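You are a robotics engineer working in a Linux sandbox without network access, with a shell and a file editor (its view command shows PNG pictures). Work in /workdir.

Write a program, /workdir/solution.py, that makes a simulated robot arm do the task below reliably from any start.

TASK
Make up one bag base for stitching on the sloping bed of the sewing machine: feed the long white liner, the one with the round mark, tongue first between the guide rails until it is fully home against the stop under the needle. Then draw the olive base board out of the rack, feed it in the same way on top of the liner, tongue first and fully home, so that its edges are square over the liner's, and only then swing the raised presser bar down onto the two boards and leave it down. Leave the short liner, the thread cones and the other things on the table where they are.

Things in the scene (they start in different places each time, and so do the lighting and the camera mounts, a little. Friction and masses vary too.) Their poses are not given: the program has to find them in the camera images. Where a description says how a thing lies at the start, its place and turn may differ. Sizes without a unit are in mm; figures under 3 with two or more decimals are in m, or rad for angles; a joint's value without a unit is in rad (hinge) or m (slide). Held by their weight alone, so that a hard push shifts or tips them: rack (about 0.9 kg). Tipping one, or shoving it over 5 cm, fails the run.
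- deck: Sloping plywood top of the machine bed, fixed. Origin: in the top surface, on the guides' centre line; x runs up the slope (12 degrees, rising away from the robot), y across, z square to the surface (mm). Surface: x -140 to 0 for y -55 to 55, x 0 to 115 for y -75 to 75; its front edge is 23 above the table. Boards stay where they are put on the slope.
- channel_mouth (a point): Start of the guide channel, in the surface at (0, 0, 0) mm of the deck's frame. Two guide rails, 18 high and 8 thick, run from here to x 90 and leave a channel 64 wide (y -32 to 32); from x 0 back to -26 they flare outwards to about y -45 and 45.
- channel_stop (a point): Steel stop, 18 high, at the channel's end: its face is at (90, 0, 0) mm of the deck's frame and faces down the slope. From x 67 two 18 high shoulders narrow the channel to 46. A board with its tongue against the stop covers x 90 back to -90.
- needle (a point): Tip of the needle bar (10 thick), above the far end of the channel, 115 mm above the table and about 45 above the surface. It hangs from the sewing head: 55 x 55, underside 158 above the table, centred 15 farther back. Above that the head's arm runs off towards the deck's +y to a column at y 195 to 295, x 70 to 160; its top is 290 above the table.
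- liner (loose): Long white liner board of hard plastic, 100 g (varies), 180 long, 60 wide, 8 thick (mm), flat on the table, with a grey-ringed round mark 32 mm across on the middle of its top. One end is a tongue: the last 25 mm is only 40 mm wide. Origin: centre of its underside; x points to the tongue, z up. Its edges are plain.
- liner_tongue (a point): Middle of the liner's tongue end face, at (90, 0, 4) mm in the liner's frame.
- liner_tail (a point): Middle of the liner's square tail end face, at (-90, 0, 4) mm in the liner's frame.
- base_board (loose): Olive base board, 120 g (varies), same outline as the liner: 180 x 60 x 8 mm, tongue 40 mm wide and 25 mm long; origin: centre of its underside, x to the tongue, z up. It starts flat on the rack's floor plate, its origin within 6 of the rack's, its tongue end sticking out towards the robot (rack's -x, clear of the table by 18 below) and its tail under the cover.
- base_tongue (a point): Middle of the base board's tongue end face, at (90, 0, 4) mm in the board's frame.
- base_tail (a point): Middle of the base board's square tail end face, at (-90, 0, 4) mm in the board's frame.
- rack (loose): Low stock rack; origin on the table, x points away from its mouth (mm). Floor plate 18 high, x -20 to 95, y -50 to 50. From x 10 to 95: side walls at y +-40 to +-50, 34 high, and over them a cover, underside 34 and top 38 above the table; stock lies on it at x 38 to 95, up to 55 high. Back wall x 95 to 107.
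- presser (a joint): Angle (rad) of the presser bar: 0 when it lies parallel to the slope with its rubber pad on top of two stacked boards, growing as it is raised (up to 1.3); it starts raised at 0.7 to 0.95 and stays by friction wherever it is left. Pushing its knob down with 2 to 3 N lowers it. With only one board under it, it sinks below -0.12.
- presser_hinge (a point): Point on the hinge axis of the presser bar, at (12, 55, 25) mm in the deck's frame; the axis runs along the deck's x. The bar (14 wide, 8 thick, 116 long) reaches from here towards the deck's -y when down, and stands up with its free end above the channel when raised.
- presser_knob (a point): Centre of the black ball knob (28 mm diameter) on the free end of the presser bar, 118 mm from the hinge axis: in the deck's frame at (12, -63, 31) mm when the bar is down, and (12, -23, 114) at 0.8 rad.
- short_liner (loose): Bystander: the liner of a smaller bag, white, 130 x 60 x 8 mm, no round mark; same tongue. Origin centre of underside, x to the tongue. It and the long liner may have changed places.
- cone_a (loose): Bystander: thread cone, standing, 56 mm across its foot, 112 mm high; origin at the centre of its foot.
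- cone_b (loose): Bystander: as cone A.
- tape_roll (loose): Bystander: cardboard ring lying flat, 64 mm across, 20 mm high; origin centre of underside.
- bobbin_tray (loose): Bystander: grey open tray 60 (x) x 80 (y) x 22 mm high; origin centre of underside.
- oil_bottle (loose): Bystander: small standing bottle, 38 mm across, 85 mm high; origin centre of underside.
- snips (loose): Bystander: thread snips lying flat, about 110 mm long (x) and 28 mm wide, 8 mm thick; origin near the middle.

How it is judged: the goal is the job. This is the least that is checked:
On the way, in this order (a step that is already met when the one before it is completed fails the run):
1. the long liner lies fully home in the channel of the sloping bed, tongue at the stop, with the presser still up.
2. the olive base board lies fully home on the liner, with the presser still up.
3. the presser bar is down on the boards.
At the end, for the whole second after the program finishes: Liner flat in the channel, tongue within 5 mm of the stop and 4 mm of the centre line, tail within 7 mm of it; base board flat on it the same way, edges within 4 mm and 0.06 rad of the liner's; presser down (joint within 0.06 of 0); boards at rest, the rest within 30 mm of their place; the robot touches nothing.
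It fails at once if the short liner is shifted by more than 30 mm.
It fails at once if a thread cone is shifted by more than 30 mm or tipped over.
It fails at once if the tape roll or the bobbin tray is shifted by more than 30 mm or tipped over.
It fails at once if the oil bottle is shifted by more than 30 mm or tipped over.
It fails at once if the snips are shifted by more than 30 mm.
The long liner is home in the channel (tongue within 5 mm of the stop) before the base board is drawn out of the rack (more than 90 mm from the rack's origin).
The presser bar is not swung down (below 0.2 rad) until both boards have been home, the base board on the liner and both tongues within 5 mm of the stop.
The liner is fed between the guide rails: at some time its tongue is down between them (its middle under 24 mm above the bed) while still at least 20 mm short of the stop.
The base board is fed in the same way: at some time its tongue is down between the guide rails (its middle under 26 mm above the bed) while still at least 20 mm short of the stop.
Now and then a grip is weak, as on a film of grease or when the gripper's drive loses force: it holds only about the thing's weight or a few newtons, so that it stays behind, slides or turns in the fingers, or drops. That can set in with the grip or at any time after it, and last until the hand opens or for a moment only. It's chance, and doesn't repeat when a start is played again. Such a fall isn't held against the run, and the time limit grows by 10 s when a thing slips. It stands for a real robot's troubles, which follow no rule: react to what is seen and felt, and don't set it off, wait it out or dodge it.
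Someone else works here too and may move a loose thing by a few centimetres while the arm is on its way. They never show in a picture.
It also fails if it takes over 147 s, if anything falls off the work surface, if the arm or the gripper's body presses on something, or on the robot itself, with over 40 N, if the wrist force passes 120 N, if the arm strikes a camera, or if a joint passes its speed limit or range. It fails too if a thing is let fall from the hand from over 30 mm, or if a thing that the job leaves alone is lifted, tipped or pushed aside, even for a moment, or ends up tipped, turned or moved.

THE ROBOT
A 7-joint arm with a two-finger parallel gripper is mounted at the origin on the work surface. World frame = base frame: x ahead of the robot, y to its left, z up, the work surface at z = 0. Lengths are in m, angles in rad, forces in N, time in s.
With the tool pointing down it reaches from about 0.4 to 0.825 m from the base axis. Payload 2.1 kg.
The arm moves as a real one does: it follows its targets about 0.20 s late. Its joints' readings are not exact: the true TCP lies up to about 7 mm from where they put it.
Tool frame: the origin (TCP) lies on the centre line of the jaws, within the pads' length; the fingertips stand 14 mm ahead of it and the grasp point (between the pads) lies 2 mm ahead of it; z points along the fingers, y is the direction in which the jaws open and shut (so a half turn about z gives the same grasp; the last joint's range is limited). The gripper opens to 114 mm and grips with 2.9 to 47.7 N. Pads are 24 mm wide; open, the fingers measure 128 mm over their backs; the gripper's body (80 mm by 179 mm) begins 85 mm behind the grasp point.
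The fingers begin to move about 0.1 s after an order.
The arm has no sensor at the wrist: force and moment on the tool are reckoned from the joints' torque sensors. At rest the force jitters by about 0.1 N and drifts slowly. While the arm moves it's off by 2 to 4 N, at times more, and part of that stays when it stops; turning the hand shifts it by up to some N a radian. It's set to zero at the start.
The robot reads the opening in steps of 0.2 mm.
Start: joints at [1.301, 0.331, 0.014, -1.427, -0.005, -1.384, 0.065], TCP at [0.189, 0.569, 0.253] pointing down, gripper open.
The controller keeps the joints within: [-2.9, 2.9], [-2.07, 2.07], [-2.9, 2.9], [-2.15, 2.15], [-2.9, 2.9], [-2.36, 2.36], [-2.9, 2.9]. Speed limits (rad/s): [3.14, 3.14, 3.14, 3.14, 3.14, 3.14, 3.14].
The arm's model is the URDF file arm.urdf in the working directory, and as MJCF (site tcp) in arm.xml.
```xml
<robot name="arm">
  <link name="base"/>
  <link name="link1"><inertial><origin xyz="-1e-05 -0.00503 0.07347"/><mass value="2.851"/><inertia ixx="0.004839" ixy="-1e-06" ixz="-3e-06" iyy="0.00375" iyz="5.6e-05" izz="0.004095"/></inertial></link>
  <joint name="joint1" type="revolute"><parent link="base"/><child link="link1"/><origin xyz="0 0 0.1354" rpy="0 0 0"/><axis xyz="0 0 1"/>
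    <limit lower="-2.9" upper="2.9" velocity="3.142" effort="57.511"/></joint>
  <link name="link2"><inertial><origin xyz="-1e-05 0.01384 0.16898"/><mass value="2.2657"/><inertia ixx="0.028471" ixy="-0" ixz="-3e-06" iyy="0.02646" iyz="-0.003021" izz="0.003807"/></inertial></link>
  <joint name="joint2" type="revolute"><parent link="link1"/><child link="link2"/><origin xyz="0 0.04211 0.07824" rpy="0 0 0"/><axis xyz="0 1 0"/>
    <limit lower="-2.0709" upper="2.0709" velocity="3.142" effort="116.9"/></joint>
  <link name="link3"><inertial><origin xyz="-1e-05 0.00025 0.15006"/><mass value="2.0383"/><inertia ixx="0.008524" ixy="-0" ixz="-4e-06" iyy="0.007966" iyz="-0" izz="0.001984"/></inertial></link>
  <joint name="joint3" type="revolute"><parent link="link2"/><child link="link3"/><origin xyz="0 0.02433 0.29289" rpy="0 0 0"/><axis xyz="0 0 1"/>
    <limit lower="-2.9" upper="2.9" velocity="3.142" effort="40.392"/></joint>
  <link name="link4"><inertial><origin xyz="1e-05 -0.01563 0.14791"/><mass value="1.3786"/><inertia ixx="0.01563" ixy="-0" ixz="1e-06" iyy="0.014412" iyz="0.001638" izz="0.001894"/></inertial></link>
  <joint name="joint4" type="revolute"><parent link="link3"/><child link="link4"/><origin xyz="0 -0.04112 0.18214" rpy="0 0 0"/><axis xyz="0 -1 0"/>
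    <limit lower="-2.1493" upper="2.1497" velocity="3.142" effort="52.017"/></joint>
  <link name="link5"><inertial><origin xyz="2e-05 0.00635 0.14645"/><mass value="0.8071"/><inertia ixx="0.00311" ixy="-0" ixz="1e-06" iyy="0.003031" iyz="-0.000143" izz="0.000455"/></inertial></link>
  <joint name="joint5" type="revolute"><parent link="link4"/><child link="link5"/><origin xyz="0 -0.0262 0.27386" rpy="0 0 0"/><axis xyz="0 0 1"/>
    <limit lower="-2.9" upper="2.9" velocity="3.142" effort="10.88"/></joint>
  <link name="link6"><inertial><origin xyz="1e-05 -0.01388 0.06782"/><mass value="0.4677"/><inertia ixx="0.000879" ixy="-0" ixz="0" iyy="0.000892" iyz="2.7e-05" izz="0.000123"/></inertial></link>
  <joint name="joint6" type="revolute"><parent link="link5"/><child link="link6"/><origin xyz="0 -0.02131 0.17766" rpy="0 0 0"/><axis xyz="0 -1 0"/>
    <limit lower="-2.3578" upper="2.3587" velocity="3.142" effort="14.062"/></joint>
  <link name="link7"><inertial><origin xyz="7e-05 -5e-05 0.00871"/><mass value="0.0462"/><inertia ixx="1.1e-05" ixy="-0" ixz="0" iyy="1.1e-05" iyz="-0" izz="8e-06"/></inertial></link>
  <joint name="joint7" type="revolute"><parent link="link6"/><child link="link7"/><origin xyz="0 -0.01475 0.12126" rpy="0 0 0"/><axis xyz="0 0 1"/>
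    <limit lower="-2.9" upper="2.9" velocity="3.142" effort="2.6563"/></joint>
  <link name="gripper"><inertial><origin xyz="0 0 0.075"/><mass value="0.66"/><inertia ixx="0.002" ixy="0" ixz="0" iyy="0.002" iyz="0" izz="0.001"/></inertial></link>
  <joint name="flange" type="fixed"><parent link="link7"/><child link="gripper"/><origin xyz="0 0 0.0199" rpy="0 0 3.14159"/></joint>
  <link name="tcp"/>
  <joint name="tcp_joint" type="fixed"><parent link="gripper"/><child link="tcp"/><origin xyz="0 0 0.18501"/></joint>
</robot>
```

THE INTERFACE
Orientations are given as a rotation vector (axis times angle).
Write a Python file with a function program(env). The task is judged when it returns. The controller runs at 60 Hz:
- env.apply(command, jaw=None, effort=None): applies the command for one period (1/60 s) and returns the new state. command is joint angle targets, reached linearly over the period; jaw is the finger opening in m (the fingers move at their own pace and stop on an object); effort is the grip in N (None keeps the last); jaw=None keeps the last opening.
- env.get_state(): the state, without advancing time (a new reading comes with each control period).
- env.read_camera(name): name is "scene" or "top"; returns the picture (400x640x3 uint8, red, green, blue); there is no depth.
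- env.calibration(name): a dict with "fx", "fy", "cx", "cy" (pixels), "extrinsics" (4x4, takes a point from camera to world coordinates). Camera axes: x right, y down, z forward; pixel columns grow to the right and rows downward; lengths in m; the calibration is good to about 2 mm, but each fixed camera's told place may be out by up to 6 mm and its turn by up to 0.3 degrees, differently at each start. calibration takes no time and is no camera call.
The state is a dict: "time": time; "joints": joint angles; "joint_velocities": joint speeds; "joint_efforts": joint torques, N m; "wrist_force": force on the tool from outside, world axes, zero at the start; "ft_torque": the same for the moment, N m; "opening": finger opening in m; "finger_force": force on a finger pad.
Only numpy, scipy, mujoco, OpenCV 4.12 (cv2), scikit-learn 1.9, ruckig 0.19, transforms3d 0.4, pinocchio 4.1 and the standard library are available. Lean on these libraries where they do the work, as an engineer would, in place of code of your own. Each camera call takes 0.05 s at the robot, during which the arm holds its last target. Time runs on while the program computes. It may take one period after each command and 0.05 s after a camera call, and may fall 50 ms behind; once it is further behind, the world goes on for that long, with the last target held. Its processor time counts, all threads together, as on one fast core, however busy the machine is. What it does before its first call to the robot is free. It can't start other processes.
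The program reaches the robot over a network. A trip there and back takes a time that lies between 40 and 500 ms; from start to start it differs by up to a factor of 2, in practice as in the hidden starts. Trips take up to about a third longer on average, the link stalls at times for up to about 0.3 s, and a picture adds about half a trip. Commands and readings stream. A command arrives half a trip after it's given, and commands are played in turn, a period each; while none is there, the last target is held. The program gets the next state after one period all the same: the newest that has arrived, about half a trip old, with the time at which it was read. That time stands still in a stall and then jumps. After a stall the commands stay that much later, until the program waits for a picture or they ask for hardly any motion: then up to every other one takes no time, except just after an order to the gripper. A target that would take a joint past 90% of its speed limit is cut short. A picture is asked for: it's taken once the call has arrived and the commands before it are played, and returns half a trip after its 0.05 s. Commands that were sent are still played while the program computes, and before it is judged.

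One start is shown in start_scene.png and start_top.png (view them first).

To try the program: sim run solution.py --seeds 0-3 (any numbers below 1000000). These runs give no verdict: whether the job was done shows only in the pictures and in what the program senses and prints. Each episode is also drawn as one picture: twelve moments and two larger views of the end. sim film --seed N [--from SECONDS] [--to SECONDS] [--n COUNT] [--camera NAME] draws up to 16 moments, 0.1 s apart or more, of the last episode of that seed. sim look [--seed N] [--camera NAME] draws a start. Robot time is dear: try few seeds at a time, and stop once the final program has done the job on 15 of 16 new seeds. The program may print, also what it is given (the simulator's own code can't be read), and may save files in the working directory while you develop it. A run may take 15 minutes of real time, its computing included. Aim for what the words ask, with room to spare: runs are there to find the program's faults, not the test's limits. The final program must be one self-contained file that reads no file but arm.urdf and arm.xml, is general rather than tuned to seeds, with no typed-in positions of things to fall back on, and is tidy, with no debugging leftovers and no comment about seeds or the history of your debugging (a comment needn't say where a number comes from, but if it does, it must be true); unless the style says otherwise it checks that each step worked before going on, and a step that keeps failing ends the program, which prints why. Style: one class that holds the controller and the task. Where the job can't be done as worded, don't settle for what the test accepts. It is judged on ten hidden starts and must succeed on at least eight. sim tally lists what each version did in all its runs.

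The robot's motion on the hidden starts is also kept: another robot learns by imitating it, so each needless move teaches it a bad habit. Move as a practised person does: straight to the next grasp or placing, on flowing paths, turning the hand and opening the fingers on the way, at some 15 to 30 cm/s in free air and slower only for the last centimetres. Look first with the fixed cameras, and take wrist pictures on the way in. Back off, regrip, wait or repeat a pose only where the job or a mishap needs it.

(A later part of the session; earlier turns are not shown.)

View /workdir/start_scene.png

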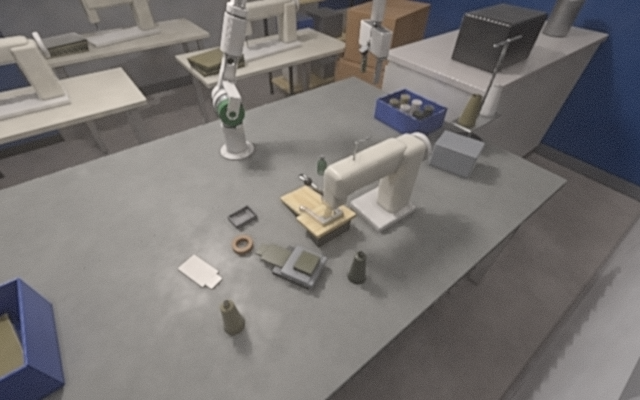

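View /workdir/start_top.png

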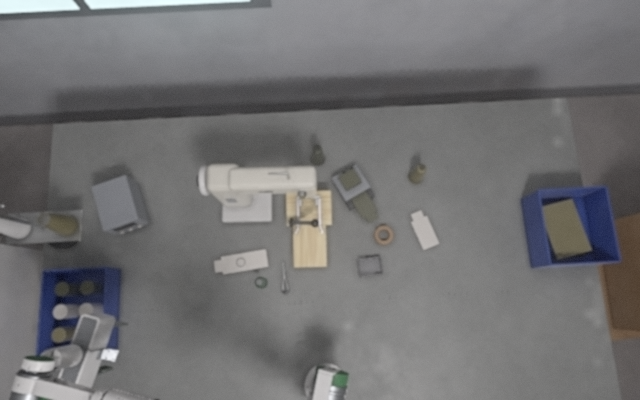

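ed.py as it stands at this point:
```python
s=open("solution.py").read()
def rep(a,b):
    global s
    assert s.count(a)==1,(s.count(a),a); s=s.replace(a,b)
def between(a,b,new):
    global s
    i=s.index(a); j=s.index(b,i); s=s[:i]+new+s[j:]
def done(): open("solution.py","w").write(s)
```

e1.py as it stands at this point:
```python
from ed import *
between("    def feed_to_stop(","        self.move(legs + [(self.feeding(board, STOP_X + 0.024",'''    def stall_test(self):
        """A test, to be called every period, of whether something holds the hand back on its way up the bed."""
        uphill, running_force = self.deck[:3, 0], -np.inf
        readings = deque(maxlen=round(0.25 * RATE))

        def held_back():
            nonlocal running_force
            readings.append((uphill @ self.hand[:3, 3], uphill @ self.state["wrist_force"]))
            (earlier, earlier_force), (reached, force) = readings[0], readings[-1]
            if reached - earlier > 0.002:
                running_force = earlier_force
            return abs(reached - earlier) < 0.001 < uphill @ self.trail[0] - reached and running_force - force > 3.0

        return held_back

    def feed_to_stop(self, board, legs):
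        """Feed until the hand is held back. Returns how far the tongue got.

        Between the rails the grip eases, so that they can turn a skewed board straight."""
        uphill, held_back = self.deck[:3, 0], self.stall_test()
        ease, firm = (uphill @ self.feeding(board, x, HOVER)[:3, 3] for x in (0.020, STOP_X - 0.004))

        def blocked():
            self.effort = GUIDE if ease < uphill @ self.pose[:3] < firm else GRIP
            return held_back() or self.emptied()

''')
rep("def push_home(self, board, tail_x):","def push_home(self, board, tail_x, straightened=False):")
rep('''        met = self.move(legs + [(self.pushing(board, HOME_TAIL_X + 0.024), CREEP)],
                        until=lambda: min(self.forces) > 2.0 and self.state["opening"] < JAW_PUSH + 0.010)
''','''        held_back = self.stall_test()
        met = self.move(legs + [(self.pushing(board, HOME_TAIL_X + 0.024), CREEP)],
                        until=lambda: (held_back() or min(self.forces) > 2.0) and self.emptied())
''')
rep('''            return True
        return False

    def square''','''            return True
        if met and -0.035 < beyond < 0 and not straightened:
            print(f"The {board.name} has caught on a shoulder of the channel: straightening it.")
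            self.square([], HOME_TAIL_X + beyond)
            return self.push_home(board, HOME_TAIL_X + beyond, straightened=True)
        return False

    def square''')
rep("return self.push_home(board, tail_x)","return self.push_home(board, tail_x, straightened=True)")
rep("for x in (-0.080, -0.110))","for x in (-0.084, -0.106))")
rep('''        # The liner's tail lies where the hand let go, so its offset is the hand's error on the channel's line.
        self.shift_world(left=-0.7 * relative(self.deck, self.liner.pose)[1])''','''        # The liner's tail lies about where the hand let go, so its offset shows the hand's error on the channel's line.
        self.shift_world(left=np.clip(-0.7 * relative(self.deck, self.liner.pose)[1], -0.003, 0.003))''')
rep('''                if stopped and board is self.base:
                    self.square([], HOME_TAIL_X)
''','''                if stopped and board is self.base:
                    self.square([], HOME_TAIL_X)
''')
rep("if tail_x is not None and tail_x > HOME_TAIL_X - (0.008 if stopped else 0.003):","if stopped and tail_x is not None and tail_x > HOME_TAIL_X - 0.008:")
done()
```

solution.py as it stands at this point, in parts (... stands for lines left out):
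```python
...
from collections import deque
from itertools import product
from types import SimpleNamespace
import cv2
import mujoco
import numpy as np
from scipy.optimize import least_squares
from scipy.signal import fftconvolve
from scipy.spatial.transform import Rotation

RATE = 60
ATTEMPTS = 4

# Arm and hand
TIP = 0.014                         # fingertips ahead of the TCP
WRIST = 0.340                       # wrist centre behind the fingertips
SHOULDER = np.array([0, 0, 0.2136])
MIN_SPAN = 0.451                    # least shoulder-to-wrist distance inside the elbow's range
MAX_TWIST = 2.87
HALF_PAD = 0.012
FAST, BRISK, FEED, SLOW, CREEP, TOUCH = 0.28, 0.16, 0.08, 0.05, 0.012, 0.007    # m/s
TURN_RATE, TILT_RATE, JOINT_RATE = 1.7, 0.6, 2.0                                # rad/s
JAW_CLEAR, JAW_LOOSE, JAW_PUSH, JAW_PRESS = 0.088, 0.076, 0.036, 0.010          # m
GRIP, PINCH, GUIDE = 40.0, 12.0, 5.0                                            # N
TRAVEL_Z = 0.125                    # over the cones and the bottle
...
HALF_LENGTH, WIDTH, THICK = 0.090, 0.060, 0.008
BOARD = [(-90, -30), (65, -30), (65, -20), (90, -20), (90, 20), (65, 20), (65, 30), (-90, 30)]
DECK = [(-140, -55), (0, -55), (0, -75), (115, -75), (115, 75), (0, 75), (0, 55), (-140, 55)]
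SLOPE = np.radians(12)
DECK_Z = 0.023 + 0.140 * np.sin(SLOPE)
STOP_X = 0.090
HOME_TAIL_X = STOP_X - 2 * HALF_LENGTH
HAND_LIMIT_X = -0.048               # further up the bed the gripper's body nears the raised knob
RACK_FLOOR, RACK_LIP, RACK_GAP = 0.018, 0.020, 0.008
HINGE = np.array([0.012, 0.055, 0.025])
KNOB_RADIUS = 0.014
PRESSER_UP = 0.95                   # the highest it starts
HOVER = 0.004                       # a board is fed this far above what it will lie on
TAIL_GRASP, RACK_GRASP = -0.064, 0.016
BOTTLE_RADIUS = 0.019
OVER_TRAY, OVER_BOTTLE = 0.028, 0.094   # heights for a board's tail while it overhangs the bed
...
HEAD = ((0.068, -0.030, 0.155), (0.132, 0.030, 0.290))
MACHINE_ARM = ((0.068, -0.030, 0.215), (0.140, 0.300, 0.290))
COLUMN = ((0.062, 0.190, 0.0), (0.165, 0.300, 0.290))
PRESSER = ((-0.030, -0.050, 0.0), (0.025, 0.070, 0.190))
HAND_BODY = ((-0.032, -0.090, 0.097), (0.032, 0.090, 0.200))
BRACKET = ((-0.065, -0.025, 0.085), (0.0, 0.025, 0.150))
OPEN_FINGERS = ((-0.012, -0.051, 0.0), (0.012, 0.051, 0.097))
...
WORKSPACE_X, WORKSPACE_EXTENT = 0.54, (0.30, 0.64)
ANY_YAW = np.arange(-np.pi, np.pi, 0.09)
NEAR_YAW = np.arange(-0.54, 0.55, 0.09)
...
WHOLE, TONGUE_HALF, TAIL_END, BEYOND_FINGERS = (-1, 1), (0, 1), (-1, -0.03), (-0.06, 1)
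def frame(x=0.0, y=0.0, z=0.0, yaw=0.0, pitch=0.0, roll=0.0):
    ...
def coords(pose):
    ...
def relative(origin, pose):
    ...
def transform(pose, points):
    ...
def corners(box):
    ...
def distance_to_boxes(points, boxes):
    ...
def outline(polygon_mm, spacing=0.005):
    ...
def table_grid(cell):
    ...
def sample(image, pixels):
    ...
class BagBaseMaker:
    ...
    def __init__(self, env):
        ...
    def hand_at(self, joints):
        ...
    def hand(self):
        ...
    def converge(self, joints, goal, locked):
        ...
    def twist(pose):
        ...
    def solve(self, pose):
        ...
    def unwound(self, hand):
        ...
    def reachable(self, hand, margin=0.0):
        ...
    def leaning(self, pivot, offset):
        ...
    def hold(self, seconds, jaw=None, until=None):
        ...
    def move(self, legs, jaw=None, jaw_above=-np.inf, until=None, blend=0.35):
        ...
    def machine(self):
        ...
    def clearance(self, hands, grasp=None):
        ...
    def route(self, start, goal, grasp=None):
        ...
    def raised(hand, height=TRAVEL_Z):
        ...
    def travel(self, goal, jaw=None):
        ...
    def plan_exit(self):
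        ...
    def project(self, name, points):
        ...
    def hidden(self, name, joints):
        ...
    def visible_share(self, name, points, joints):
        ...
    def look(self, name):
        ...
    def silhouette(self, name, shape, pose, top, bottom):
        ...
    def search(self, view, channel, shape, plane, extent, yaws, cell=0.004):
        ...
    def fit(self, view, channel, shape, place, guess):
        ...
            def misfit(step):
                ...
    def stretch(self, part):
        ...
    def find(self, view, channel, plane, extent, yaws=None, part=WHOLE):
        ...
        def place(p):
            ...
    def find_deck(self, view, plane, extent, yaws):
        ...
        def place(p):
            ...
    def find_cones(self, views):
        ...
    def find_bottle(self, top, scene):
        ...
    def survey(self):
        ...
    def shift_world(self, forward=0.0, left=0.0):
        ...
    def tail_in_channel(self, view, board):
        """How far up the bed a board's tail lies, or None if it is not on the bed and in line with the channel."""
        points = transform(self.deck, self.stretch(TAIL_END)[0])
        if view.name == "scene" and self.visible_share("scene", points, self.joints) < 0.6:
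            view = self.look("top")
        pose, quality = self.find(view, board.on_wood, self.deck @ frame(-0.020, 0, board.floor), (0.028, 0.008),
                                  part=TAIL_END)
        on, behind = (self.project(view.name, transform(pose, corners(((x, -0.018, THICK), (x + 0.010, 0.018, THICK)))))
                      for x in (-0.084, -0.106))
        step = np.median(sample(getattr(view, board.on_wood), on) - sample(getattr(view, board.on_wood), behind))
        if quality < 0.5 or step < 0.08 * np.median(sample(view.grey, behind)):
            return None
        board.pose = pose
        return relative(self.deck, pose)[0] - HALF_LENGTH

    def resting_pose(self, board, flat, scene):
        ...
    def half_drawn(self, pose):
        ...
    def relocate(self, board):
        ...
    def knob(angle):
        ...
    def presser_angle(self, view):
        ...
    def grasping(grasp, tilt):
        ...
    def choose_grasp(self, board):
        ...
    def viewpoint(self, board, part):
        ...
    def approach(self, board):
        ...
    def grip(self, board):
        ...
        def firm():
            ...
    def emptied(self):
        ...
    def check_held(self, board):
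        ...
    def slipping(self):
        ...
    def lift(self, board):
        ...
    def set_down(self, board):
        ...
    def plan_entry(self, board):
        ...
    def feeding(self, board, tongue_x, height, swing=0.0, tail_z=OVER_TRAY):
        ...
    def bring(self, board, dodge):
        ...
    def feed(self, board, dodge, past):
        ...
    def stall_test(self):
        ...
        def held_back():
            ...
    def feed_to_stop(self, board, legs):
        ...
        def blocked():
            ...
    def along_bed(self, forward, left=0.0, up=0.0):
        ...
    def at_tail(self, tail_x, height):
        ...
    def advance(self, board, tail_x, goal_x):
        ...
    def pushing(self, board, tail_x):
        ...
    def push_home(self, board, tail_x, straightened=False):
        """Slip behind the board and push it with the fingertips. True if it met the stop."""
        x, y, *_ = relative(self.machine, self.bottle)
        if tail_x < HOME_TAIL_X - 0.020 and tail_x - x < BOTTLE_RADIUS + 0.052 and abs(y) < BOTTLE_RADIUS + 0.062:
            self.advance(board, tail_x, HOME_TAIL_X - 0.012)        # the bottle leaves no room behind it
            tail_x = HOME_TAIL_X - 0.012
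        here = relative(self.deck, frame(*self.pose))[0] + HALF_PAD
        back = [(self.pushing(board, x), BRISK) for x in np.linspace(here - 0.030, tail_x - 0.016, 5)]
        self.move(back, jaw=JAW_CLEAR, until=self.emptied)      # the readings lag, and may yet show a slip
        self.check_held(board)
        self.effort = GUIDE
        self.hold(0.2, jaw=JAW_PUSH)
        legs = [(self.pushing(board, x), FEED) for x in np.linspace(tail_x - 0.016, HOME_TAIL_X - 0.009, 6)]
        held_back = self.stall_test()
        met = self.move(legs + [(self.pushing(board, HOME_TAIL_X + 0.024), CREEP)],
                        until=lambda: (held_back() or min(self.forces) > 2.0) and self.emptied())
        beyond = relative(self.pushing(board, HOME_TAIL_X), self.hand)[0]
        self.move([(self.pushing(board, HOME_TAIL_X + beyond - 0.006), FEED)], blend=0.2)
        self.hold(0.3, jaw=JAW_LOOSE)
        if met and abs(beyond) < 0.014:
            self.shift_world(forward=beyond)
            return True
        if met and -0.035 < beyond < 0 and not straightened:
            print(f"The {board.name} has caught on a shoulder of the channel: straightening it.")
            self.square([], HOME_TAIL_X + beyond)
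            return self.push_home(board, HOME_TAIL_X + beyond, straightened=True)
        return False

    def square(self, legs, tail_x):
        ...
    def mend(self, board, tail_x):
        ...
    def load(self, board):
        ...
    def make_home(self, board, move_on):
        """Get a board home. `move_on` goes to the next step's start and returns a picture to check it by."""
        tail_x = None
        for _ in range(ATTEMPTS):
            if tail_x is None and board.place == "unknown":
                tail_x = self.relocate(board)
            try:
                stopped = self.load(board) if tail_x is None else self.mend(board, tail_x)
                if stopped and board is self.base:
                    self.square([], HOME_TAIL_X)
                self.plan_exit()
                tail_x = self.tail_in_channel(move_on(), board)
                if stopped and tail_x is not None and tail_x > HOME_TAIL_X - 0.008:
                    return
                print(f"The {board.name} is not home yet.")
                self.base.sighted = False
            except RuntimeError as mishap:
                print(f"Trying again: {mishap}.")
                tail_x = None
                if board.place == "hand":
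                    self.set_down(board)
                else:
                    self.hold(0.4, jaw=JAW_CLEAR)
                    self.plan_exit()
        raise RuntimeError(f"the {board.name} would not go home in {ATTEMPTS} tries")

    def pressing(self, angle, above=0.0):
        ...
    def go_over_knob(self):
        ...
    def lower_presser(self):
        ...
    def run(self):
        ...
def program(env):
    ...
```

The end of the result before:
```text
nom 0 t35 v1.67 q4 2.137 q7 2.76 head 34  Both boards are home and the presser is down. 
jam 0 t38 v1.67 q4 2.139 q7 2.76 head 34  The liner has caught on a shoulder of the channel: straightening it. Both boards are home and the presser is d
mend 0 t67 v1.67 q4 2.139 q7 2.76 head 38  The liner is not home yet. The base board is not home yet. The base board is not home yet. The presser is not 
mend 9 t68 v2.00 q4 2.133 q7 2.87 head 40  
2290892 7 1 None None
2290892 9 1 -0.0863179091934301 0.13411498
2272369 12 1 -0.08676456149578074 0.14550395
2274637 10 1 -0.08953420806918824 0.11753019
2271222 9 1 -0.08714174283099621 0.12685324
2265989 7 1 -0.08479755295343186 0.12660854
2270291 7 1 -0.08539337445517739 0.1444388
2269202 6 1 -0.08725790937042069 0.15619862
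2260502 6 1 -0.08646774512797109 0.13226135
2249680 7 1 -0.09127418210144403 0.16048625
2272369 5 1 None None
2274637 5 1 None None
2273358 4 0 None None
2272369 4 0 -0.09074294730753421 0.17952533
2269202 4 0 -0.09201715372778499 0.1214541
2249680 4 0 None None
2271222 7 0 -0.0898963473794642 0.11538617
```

```bash
cd /workdir && cat > e1.py <<'E'
from ed import *
rep("for x in (-0.084, -0.106))","for x in (-0.080, -0.110))")
rep("if stopped and tail_x is not None and tail_x > HOME_TAIL_X - 0.008:","if tail_x is not None and tail_x > HOME_TAIL_X - (0.008 if stopped else 0.003):")
rep("if met and abs(beyond) < 0.014:","if met and beyond > -0.014:")
rep("if met and -0.035 < beyond < 0 and not straightened:","if met and beyond > -0.035 and not straightened:")
done()
E
python e1.py; python mock.py nom jam | grep -i "crash\|error\| 0 t"; sim run solution.py --seeds 101,104-106; sim tally | tail -1
```

```text
nom 0 t35 v1.67 q4 2.137 q7 2.76 head 34  Both boards are home and the presser is down. 
jam 0 t38 v1.67 q4 2.139 q7 2.76 head 34  The liner has caught on a shoulder of the channel: straightening it. Both boards are home and the presser is d
seed 101: ran (44.99 s, 0.19 s of it while the program computed)
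  peaks (forces smoothed over 0.04 s; joint_speed as a share of its limit): {'wrist_N': 22.22, 'joint_speed': 0.49}
  printed:
    Both boards are home and the presser is down.
seed 104: ran (41.73 s, 0.28 s of it while the program computed)
  peaks (forces smoothed over 0.04 s; joint_speed as a share of its limit): {'wrist_N': 19.55, 'joint_speed': 0.49}
  printed:
    Both boards are home and the presser is down.
seed 105: ran (46.99 s, 0.3 s of it while the program computed)
  peaks (forces smoothed over 0.04 s; joint_speed as a share of its limit): {'wrist_N': 18.15, 'joint_speed': 0.64}; upsets: ['liner was moved 29 mm at 3.5 s']
  printed:
    Trying again: the liner slipped from the fingers.
    Both boards are home and the presser is down.
seed 106: ran (49.33 s, 0.48 s of it while the program computed)
  peaks (forces smoothed over 0.04 s; joint_speed as a share of its limit): {'wrist_N': 21.18, 'joint_speed': 0.68}
  printed:
    Trying again: the liner slipped from the fingers.
    Both boards are home and the presser is down.
seed 101 drawn, picture: /workdir/pics/film_62_101.png
seed 104 drawn, picture: /workdir/pics/film_62_104.png
seed 105 drawn, picture: /workdir/pics/film_62_105.png
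seed 106 drawn, picture: /workdir/pics/film_62_106.png
4 run
version 29, solution.py as it stands: 4 runs, on seeds 101,104-106; peak wrist force 22 N, highest fall 2 mm, largest shift of a thing to be left alone 0 mm
```

```bash
cd /workdir && sim run solution.py --seeds 107-110; sim tally | tail -1; cat > ends.py <<'E'
import cv2,glob,os,sys,numpy as np
t=[]
for k in sys.argv[1:]:
    f=sorted(glob.glob("pics/film_*_%s.png"%k),key=os.path.getmtime)[-1]; im=cv2.imread(f)[675:]
    a=cv2.resize(im[150:310,170:390],None,fx=2.2,fy=2.2,interpolation=cv2.INTER_CUBIC); b=cv2.resize(im[150:310,800:1020],None,fx=2.2,fy=2.2,interpolation=cv2.INTER_CUBIC)
    o=np.hstack([a,b]); cv2.putText(o,k,(5,25),0,.8,(0,255,255),2); t.append(o)
if len(t)%2: t.append(0*t[0])
cv2.imwrite("pics/a.png",np.vstack([np.hstack(t[i:i+2]) for i in range(0,len(t),2)]))
E
python ends.py 101 104 105 106 107 108 109 110
```

View /workdir/pics/a.png

```text
seed 107: ran (44.48 s, 0.17 s of it while the program computed)
  peaks (forces smoothed over 0.04 s; joint_speed as a share of its limit): {'wrist_N': 16.3, 'joint_speed': 0.44}
  printed:
    Both boards are home and the presser is down.
seed 108: ran (51.39 s, 0.19 s of it while the program computed)
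  peaks (forces smoothed over 0.04 s; joint_speed as a share of its limit): {'wrist_N': 18.82, 'joint_speed': 0.49}; upsets: ['liner was moved 27 mm at 2.9 s']
  printed:
    Trying again: the liner slipped from the fingers.
    Trying again: the base board slipped from the fingers.
    Both boards are home and the presser is down.
seed 109: ran (44.05 s, 0.19 s of it while the program computed)
  peaks (forces smoothed over 0.04 s; joint_speed as a share of its limit): {'wrist_N': 22.57, 'joint_speed': 0.51}
  printed:
    Both boards are home and the presser is down.
seed 110: ran (46.36 s, 0.17 s of it while the program computed)
  peaks (forces smoothed over 0.04 s; joint_speed as a share of its limit): {'wrist_N': 19.05, 'joint_speed': 0.46}
  printed:
    Both boards are home and the presser is down.
seed 107 drawn, picture: /workdir/pics/film_66_107.png
seed 108 drawn, picture: /workdir/pics/film_66_108.png
seed 109 drawn, picture: /workdir/pics/film_66_109.png
seed 110 drawn, picture: /workdir/pics/film_66_110.png
4 run
version 29, solution.py as it stands: 8 runs, on seeds 101,104-110; peak wrist force 23 N, highest fall 2 mm, largest shift of a thing to be left alone 0 mm
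```

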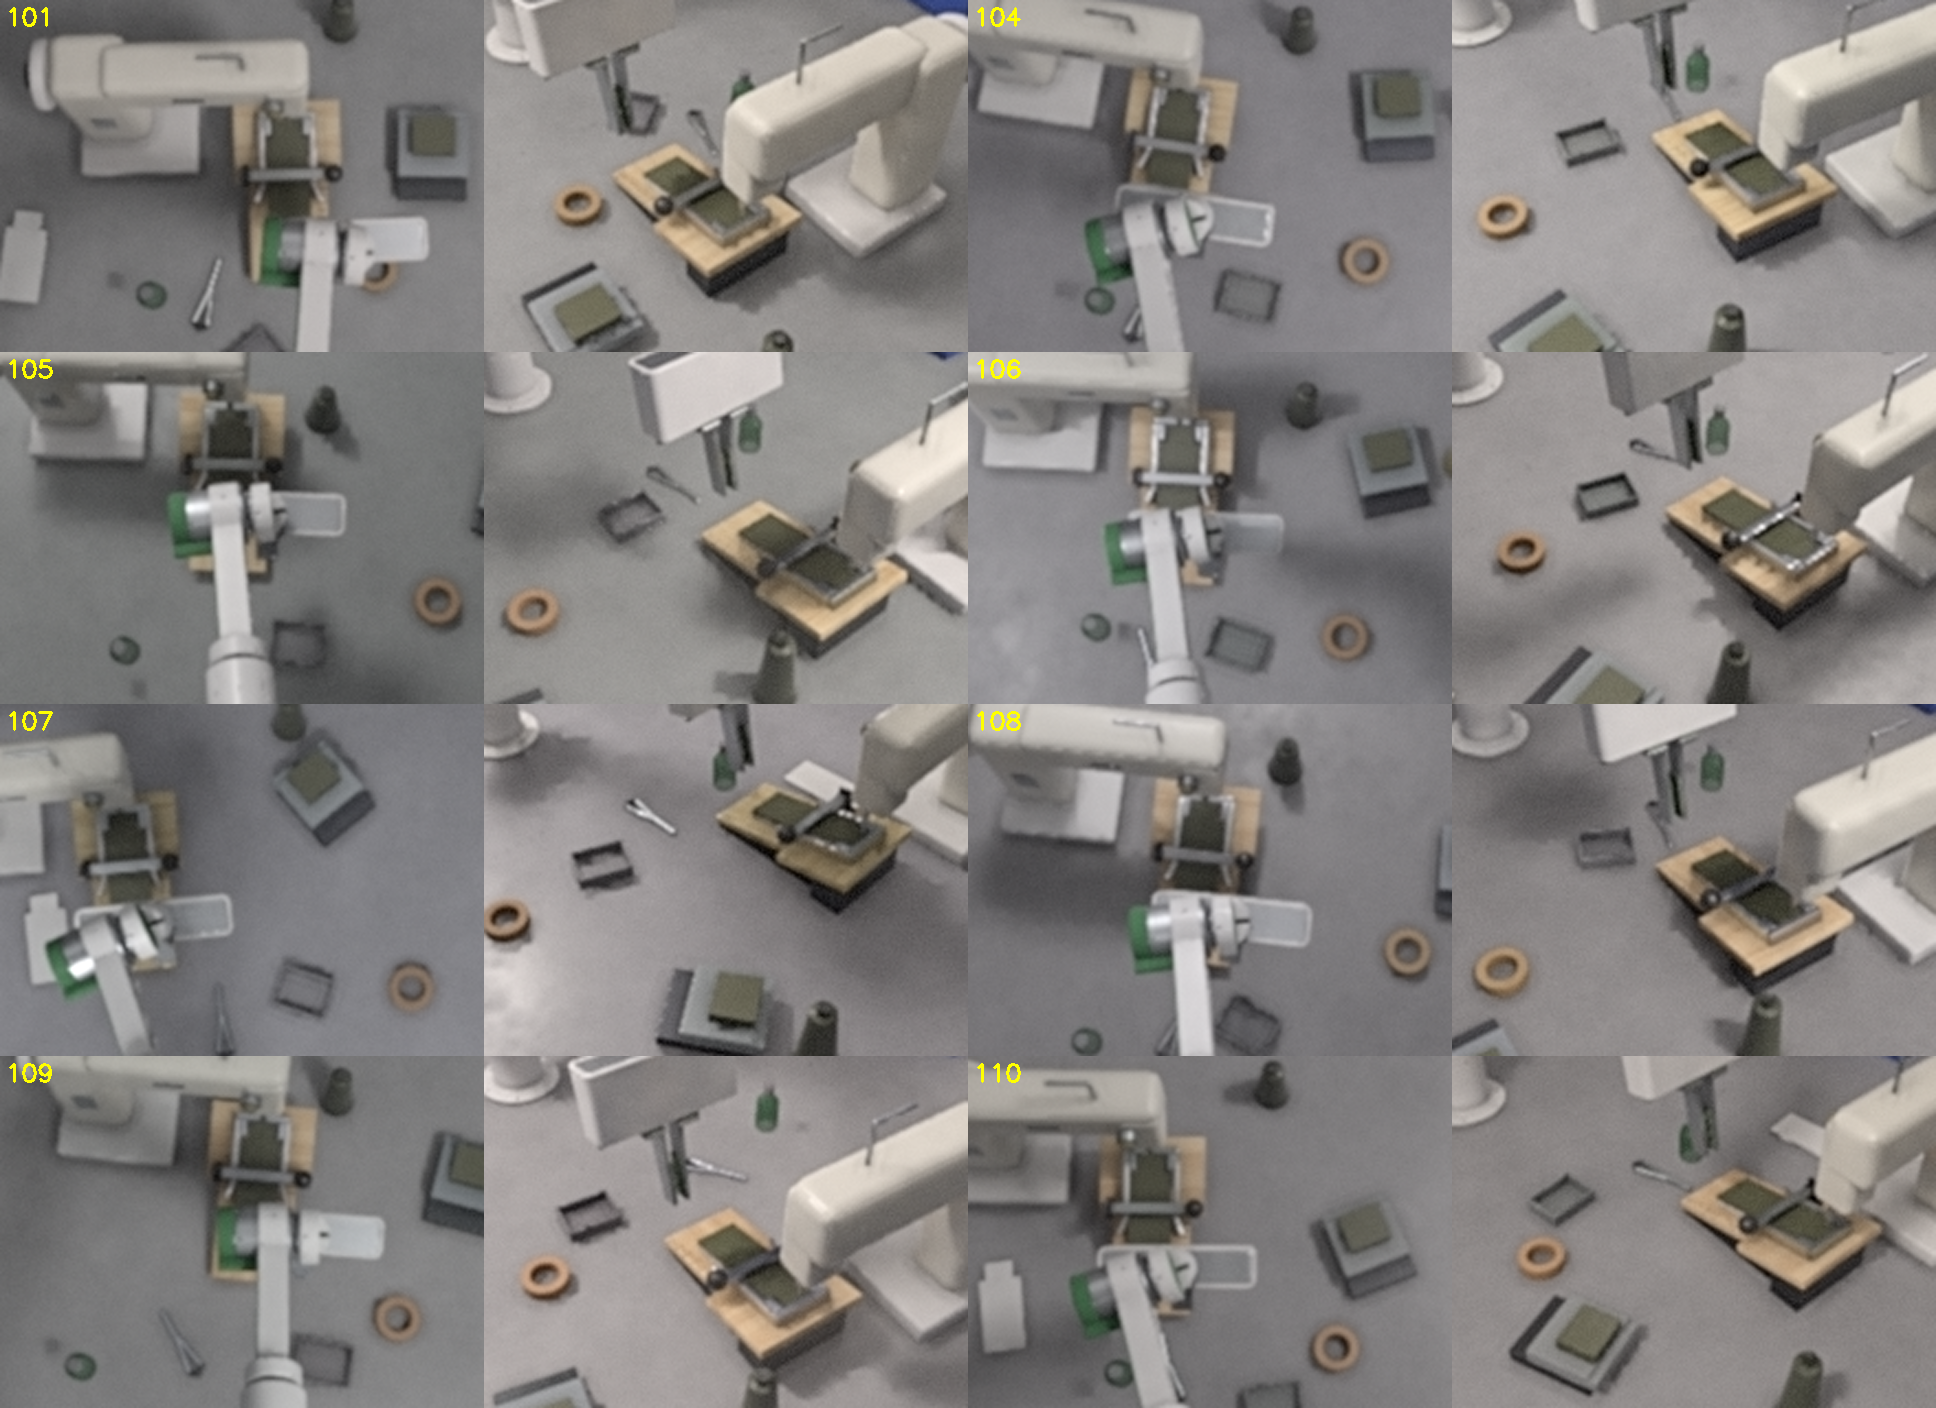

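```bash
cd /workdir && sim run solution.py --seeds 111-115; sim tally | tail -1
```

```text
seed 111: ran (42.53 s, 0.19 s of it while the program computed)
  peaks (forces smoothed over 0.04 s; joint_speed as a share of its limit): {'wrist_N': 20.84, 'joint_speed': 0.49}
  printed:
    Both boards are home and the presser is down.
seed 112: ran (41.48 s, 0.19 s of it while the program computed)
  peaks (forces smoothed over 0.04 s; joint_speed as a share of its limit): {'wrist_N': 24.07, 'joint_speed': 0.47}
  printed:
    Both boards are home and the presser is down.
seed 113: ran (42.19 s, 0.2 s of it while the program computed)
  peaks (forces smoothed over 0.04 s; joint_speed as a share of its limit): {'wrist_N': 19.92, 'joint_speed': 0.49}
  printed:
    Both boards are home and the presser is down.
seed 114: ran (41.93 s, 0.18 s of it while the program computed)
  peaks (forces smoothed over 0.04 s; joint_speed as a share of its limit): {'wrist_N': 18.53, 'joint_speed': 0.59}
  printed:
    Both boards are home and the presser is down.
seed 115: ran (43.76 s, 0.17 s of it while the program computed)
  peaks (forces smoothed over 0.04 s; joint_speed as a share of its limit): {'wrist_N': 14.35, 'joint_speed': 0.52}
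  printed:
    Both boards are home and the presser is down.
seed 111 drawn, picture: /workdir/pics/film_71_111.png
seed 112 drawn, picture: /workdir/pics/film_71_112.png
seed 113 drawn, picture: /workdir/pics/film_71_113.png
seed 114 drawn, picture: /workdir/pics/film_71_114.png
seed 115 drawn, picture: /workdir/pics/film_71_115.png
5 run
version 29, solution.py as it stands: 13 runs, on seeds 101,104-115; peak wrist force 24 N, highest fall 3 mm, largest shift of a thing to be left alone 0 mm
```

```bash
cd /workdir && sim run solution.py --seeds 116-119; sim tally | tail -1; python ends.py 111 112 113 114 115 116 117 118 119
```

View /workdir/pics/a.png

```text
seed 116: ran (65.82 s, 0.17 s of it while the program computed)
  peaks (forces smoothed over 0.04 s; joint_speed as a share of its limit): {'wrist_N': 27.37, 'joint_speed': 0.47}
  printed:
    The liner has caught on a shoulder of the channel: straightening it.
    The liner is not home yet.
    The liner is not home yet.
    The liner is not home yet.
    The liner is not home yet.
    Stopped: the liner would not go home in 4 tries.
seed 117: ran (41.38 s, 0.18 s of it while the program computed)
  peaks (forces smoothed over 0.04 s; joint_speed as a share of its limit): {'wrist_N': 16.79, 'joint_speed': 0.54}; upsets: ['liner was moved 29 mm at 2.5 s']
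  printed:
    Both boards are home and the presser is down.
seed 118: ran (45.3 s, 0.17 s of it while the program computed)
  peaks (forces smoothed over 0.04 s; joint_speed as a share of its limit): {'wrist_N': 17.99, 'joint_speed': 0.46}; upsets: ['liner was moved 15 mm at 4.8 s']
  printed:
    Both boards are home and the presser is down.
seed 119: ran (71.84 s, 0.17 s of it while the program computed)
  peaks (forces smoothed over 0.04 s; joint_speed as a share of its limit): {'wrist_N': 17.52, 'joint_speed': 0.51}; upsets: ['liner was moved 27 mm at 4.8 s']
  printed:
    The liner is not home yet.
    The liner is not home yet.
    The liner is not home yet.
    The liner is not home yet.
    Stopped: the liner would not go home in 4 tries.
seed 116 drawn, picture: /workdir/pics/film_75_116.png
seed 117 drawn, picture: /workdir/pics/film_75_117.png
seed 118 drawn, picture: /workdir/pics/film_75_118.png
seed 119 drawn, picture: /workdir/pics/film_75_119.png
4 run
version 29, solution.py as it stands: 17 runs, on seeds 101,104-119; peak wrist force 27 N, highest fall 3 mm, largest shift of a thing to be left alone 0 mm
```

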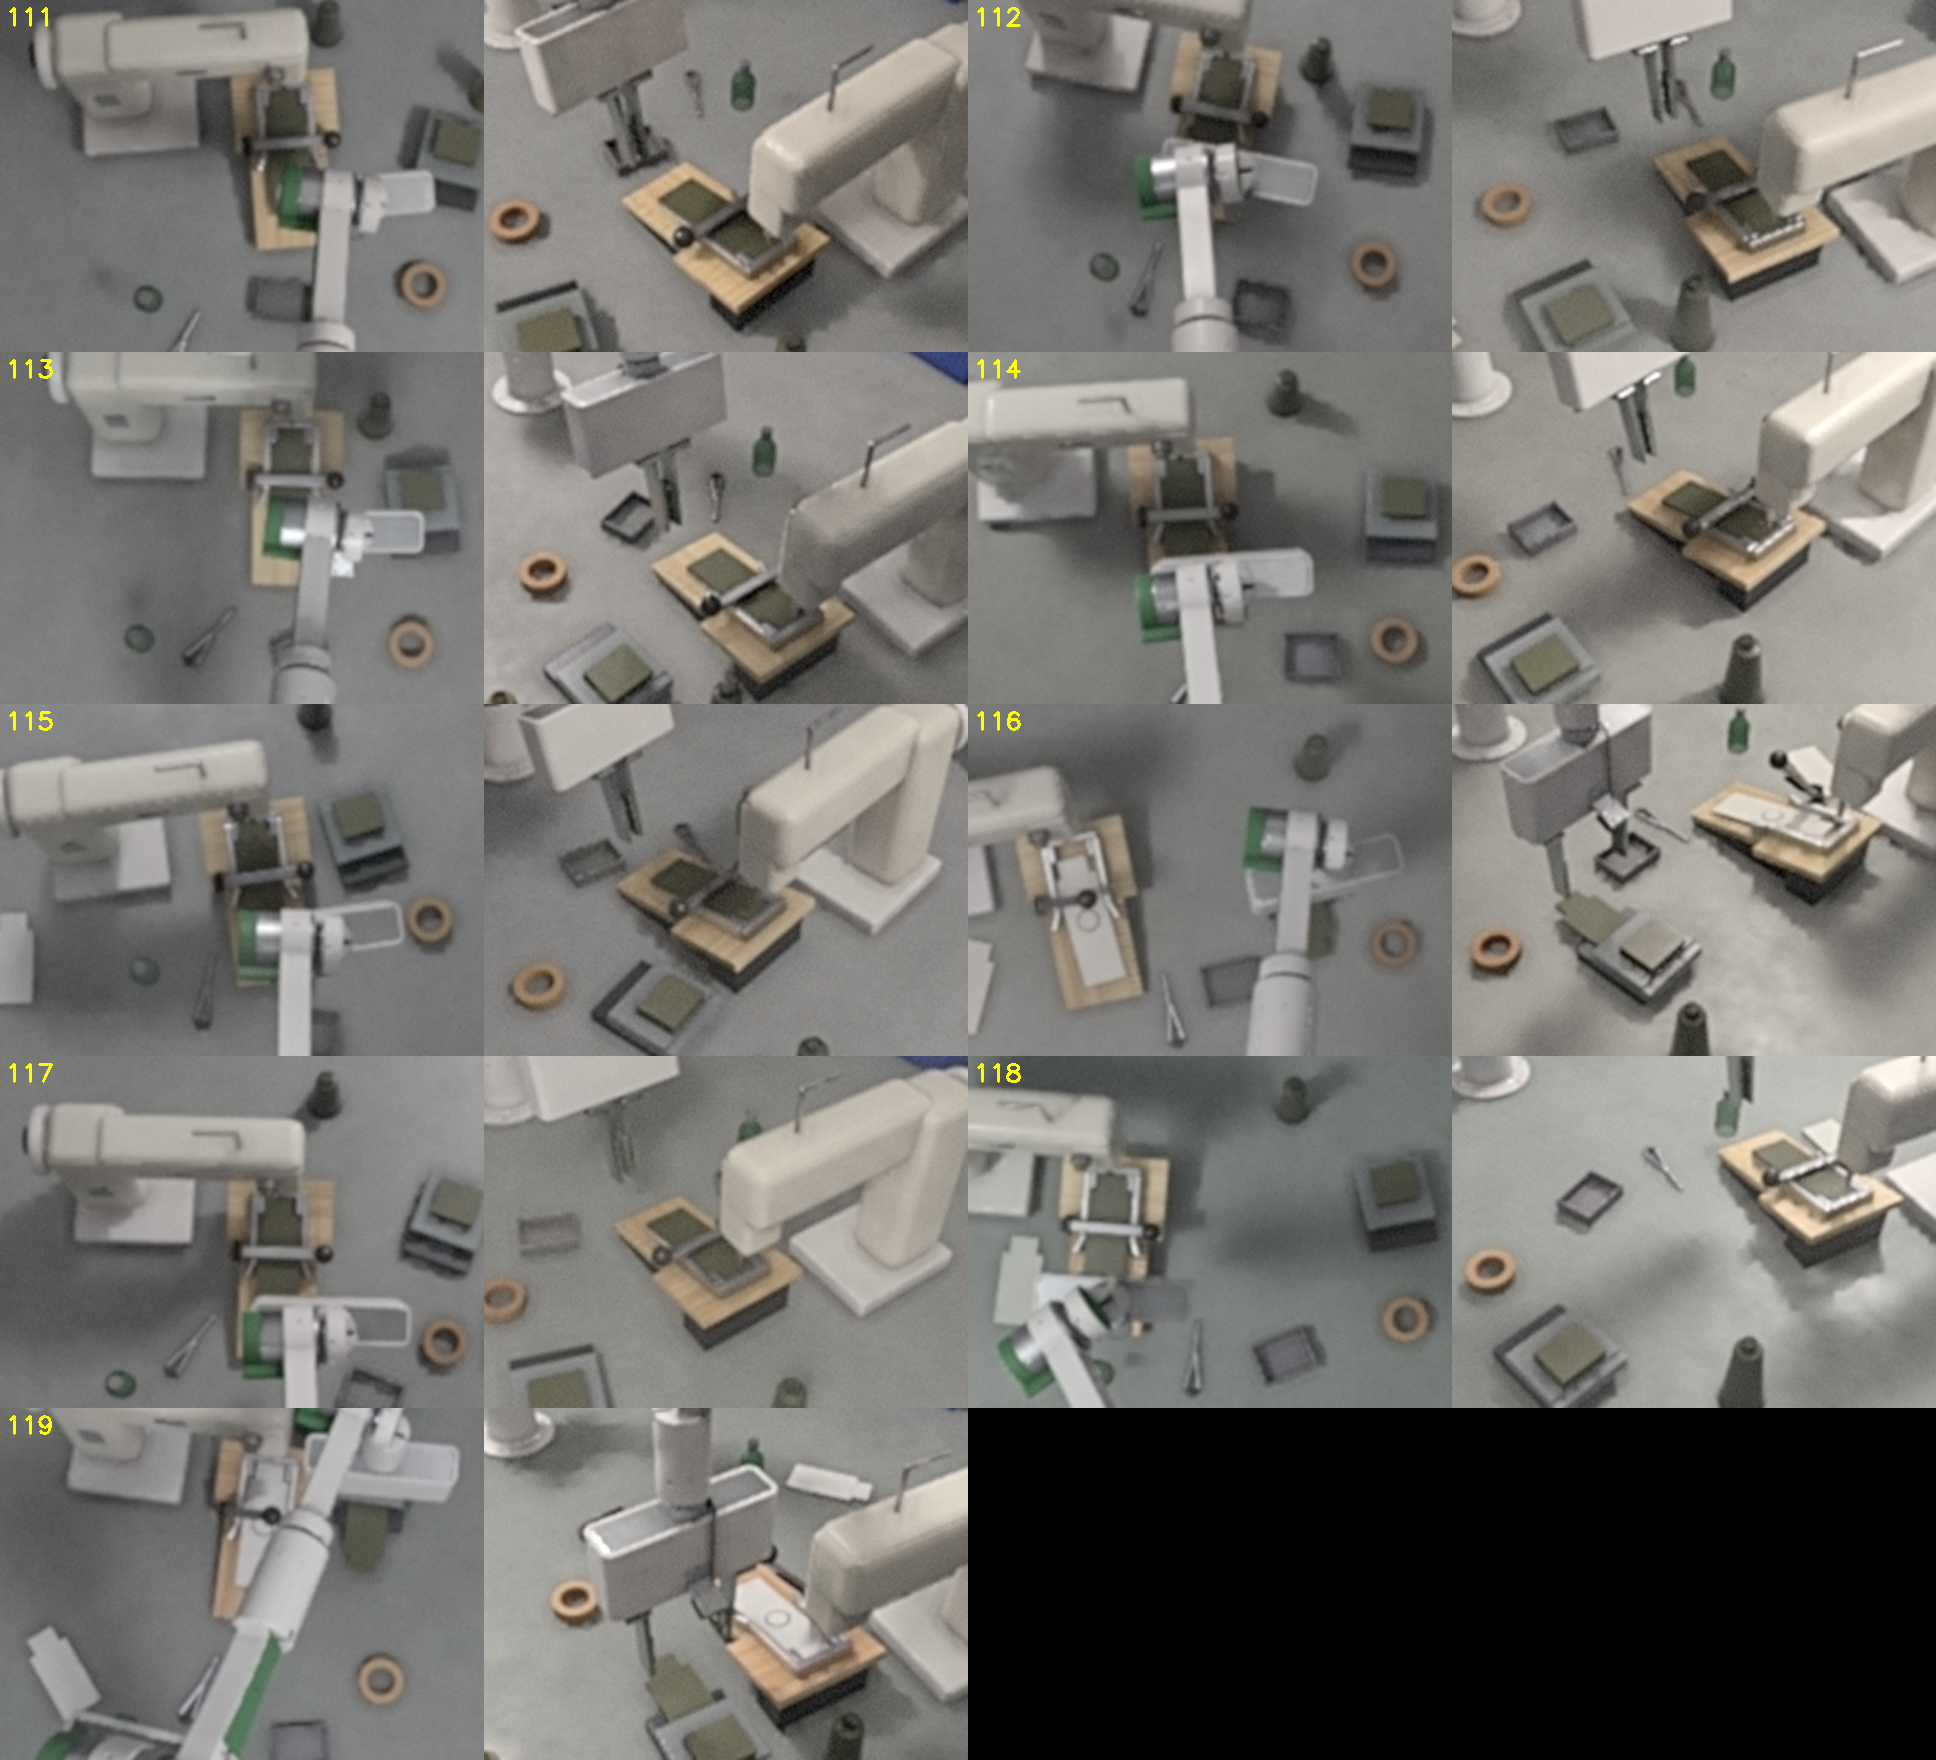

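```bash
cd /workdir && ./mkdev.sh && sed -i 's/^ATTEMPTS = 4/ATTEMPTS = 2/' dev.py && sim run dev.py --seeds 116,119
```

```text
seed 116: ran (55.38 s, 0.28 s of it while the program computed)
  peaks (forces smoothed over 0.04 s; joint_speed as a share of its limit): {'wrist_N': 22.4, 'joint_speed': 0.48}
  printed:
     1.4 presser 0.82
     1.4 pic 1 top white [ -20.8 -416.8   76.4] 1.00
     1.4 pic 1 top olive [ -14.8  -71.3 -168.9] 0.93
     7.1 pic 2 scene white [ 0.7 -1.1  0. ] 1.00
     10.5 gripped table -64 z1.7 open 59.7
     10.5 bottle [-214.3  147.8] swing 0.0 z 28 past -8
    Trying again: the liner slipped from the fingers.
     13.7 pic 3 scene white [-0.   0.1 -0. ] 1.00
     15.8 gripped table -64 z1.7 open 59.5
     15.8 bottle [-214.3  147.8] swing 0.0 z 28 past -8
     21.0 pic 4 scene white [-12.7   8.4  -4.1] 0.90
     25.3 stop at 92.6 left 2.2
     29.5 pic 5 scene olive [-0.3  0.4 -0.2] 1.00
     29.5 pic 5 scene pale [19.3 -6.7 -0. ] 1.00
     29.5 tail -90.7
     31.5 gripped rack 16 z1.7 open 59.7
     31.5 bottle [-214.3  147.8] swing 0.0 z 28 past -8
     36.4 pic 6 scene olive [-2.8 -5.2  0.7] 0.97
     42.8 push from -155 True 1.6
     46.7 pic 7 scene drab [18.1 -7.6 -0. ] 0.94
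     46.7 tail -91.9
     51.5 presser -0.00
     51.5 pressed 9.7 N at [-0.   0.5 -3.7]
    Both boards are home and the presser is down.
    FINAL t=51.5 tail x -97.0 y -3.8 q 0.58 presser -0.04
    runs/r2300862.pkl deck [521.  227.8  10.5] qmax [214. 281.]
seed 119: ran (39.23 s, 0.21 s of it while the program computed)
  peaks (forces smoothed over 0.04 s; joint_speed as a share of its limit): {'wrist_N': 17.52, 'joint_speed': 0.51}; upsets: ['liner was moved 27 mm at 4.8 s']
  printed:
     0.8 presser 0.84
     0.8 pic 1 top white [ -84.6 -340.7  -88.9] 1.00
     0.8 pic 1 top olive [ 126.6 -103.8  171.8] 1.00
     5.4 pic 2 scene white [  5.9 -27.1  -0. ] 1.00
     8.6 gripped table -64 z1.2 open 59.7
     8.6 bottle [-310.9  151.8] swing 0.0 z 28 past -8
     12.1 pic 3 scene white [ 3.1  7.8 -2.2] 0.86
     16.2 stop at 93.7 left 0.5
     20.1 pic 4 scene olive [ 0.8 -0.6  1.7] 1.00
     20.7 pic 5 top pale [24.  4.  0.] 0.00
     20.7 tail None
    The liner is not home yet.
     25.0 pic 6 top pale [20.2 -3.   0. ] 1.00
     25.0 tail -89.8
     25.0 relocated -0.08983713914517158 unknown [636.5  36.3  52.1  -7.9  12.    0. ]
     33.7 push from -90 True 5.3
     37.2 pic 7 scene olive [-0.4  0.9 -1.6] 1.00
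     37.7 pic 8 top pale [24.  0.  0.] 0.00
     37.7 tail None
    The liner is not home yet.
    Stopped: the liner would not go home in 2 tries
    runs/r2300452.pkl deck [642.1  38.5  -7.9] qmax [214. 287.]
seed 116 drawn, picture: /workdir/pics/film_77_116.png
seed 119 drawn, picture: /workdir/pics/film_77_119.png
2 run
```

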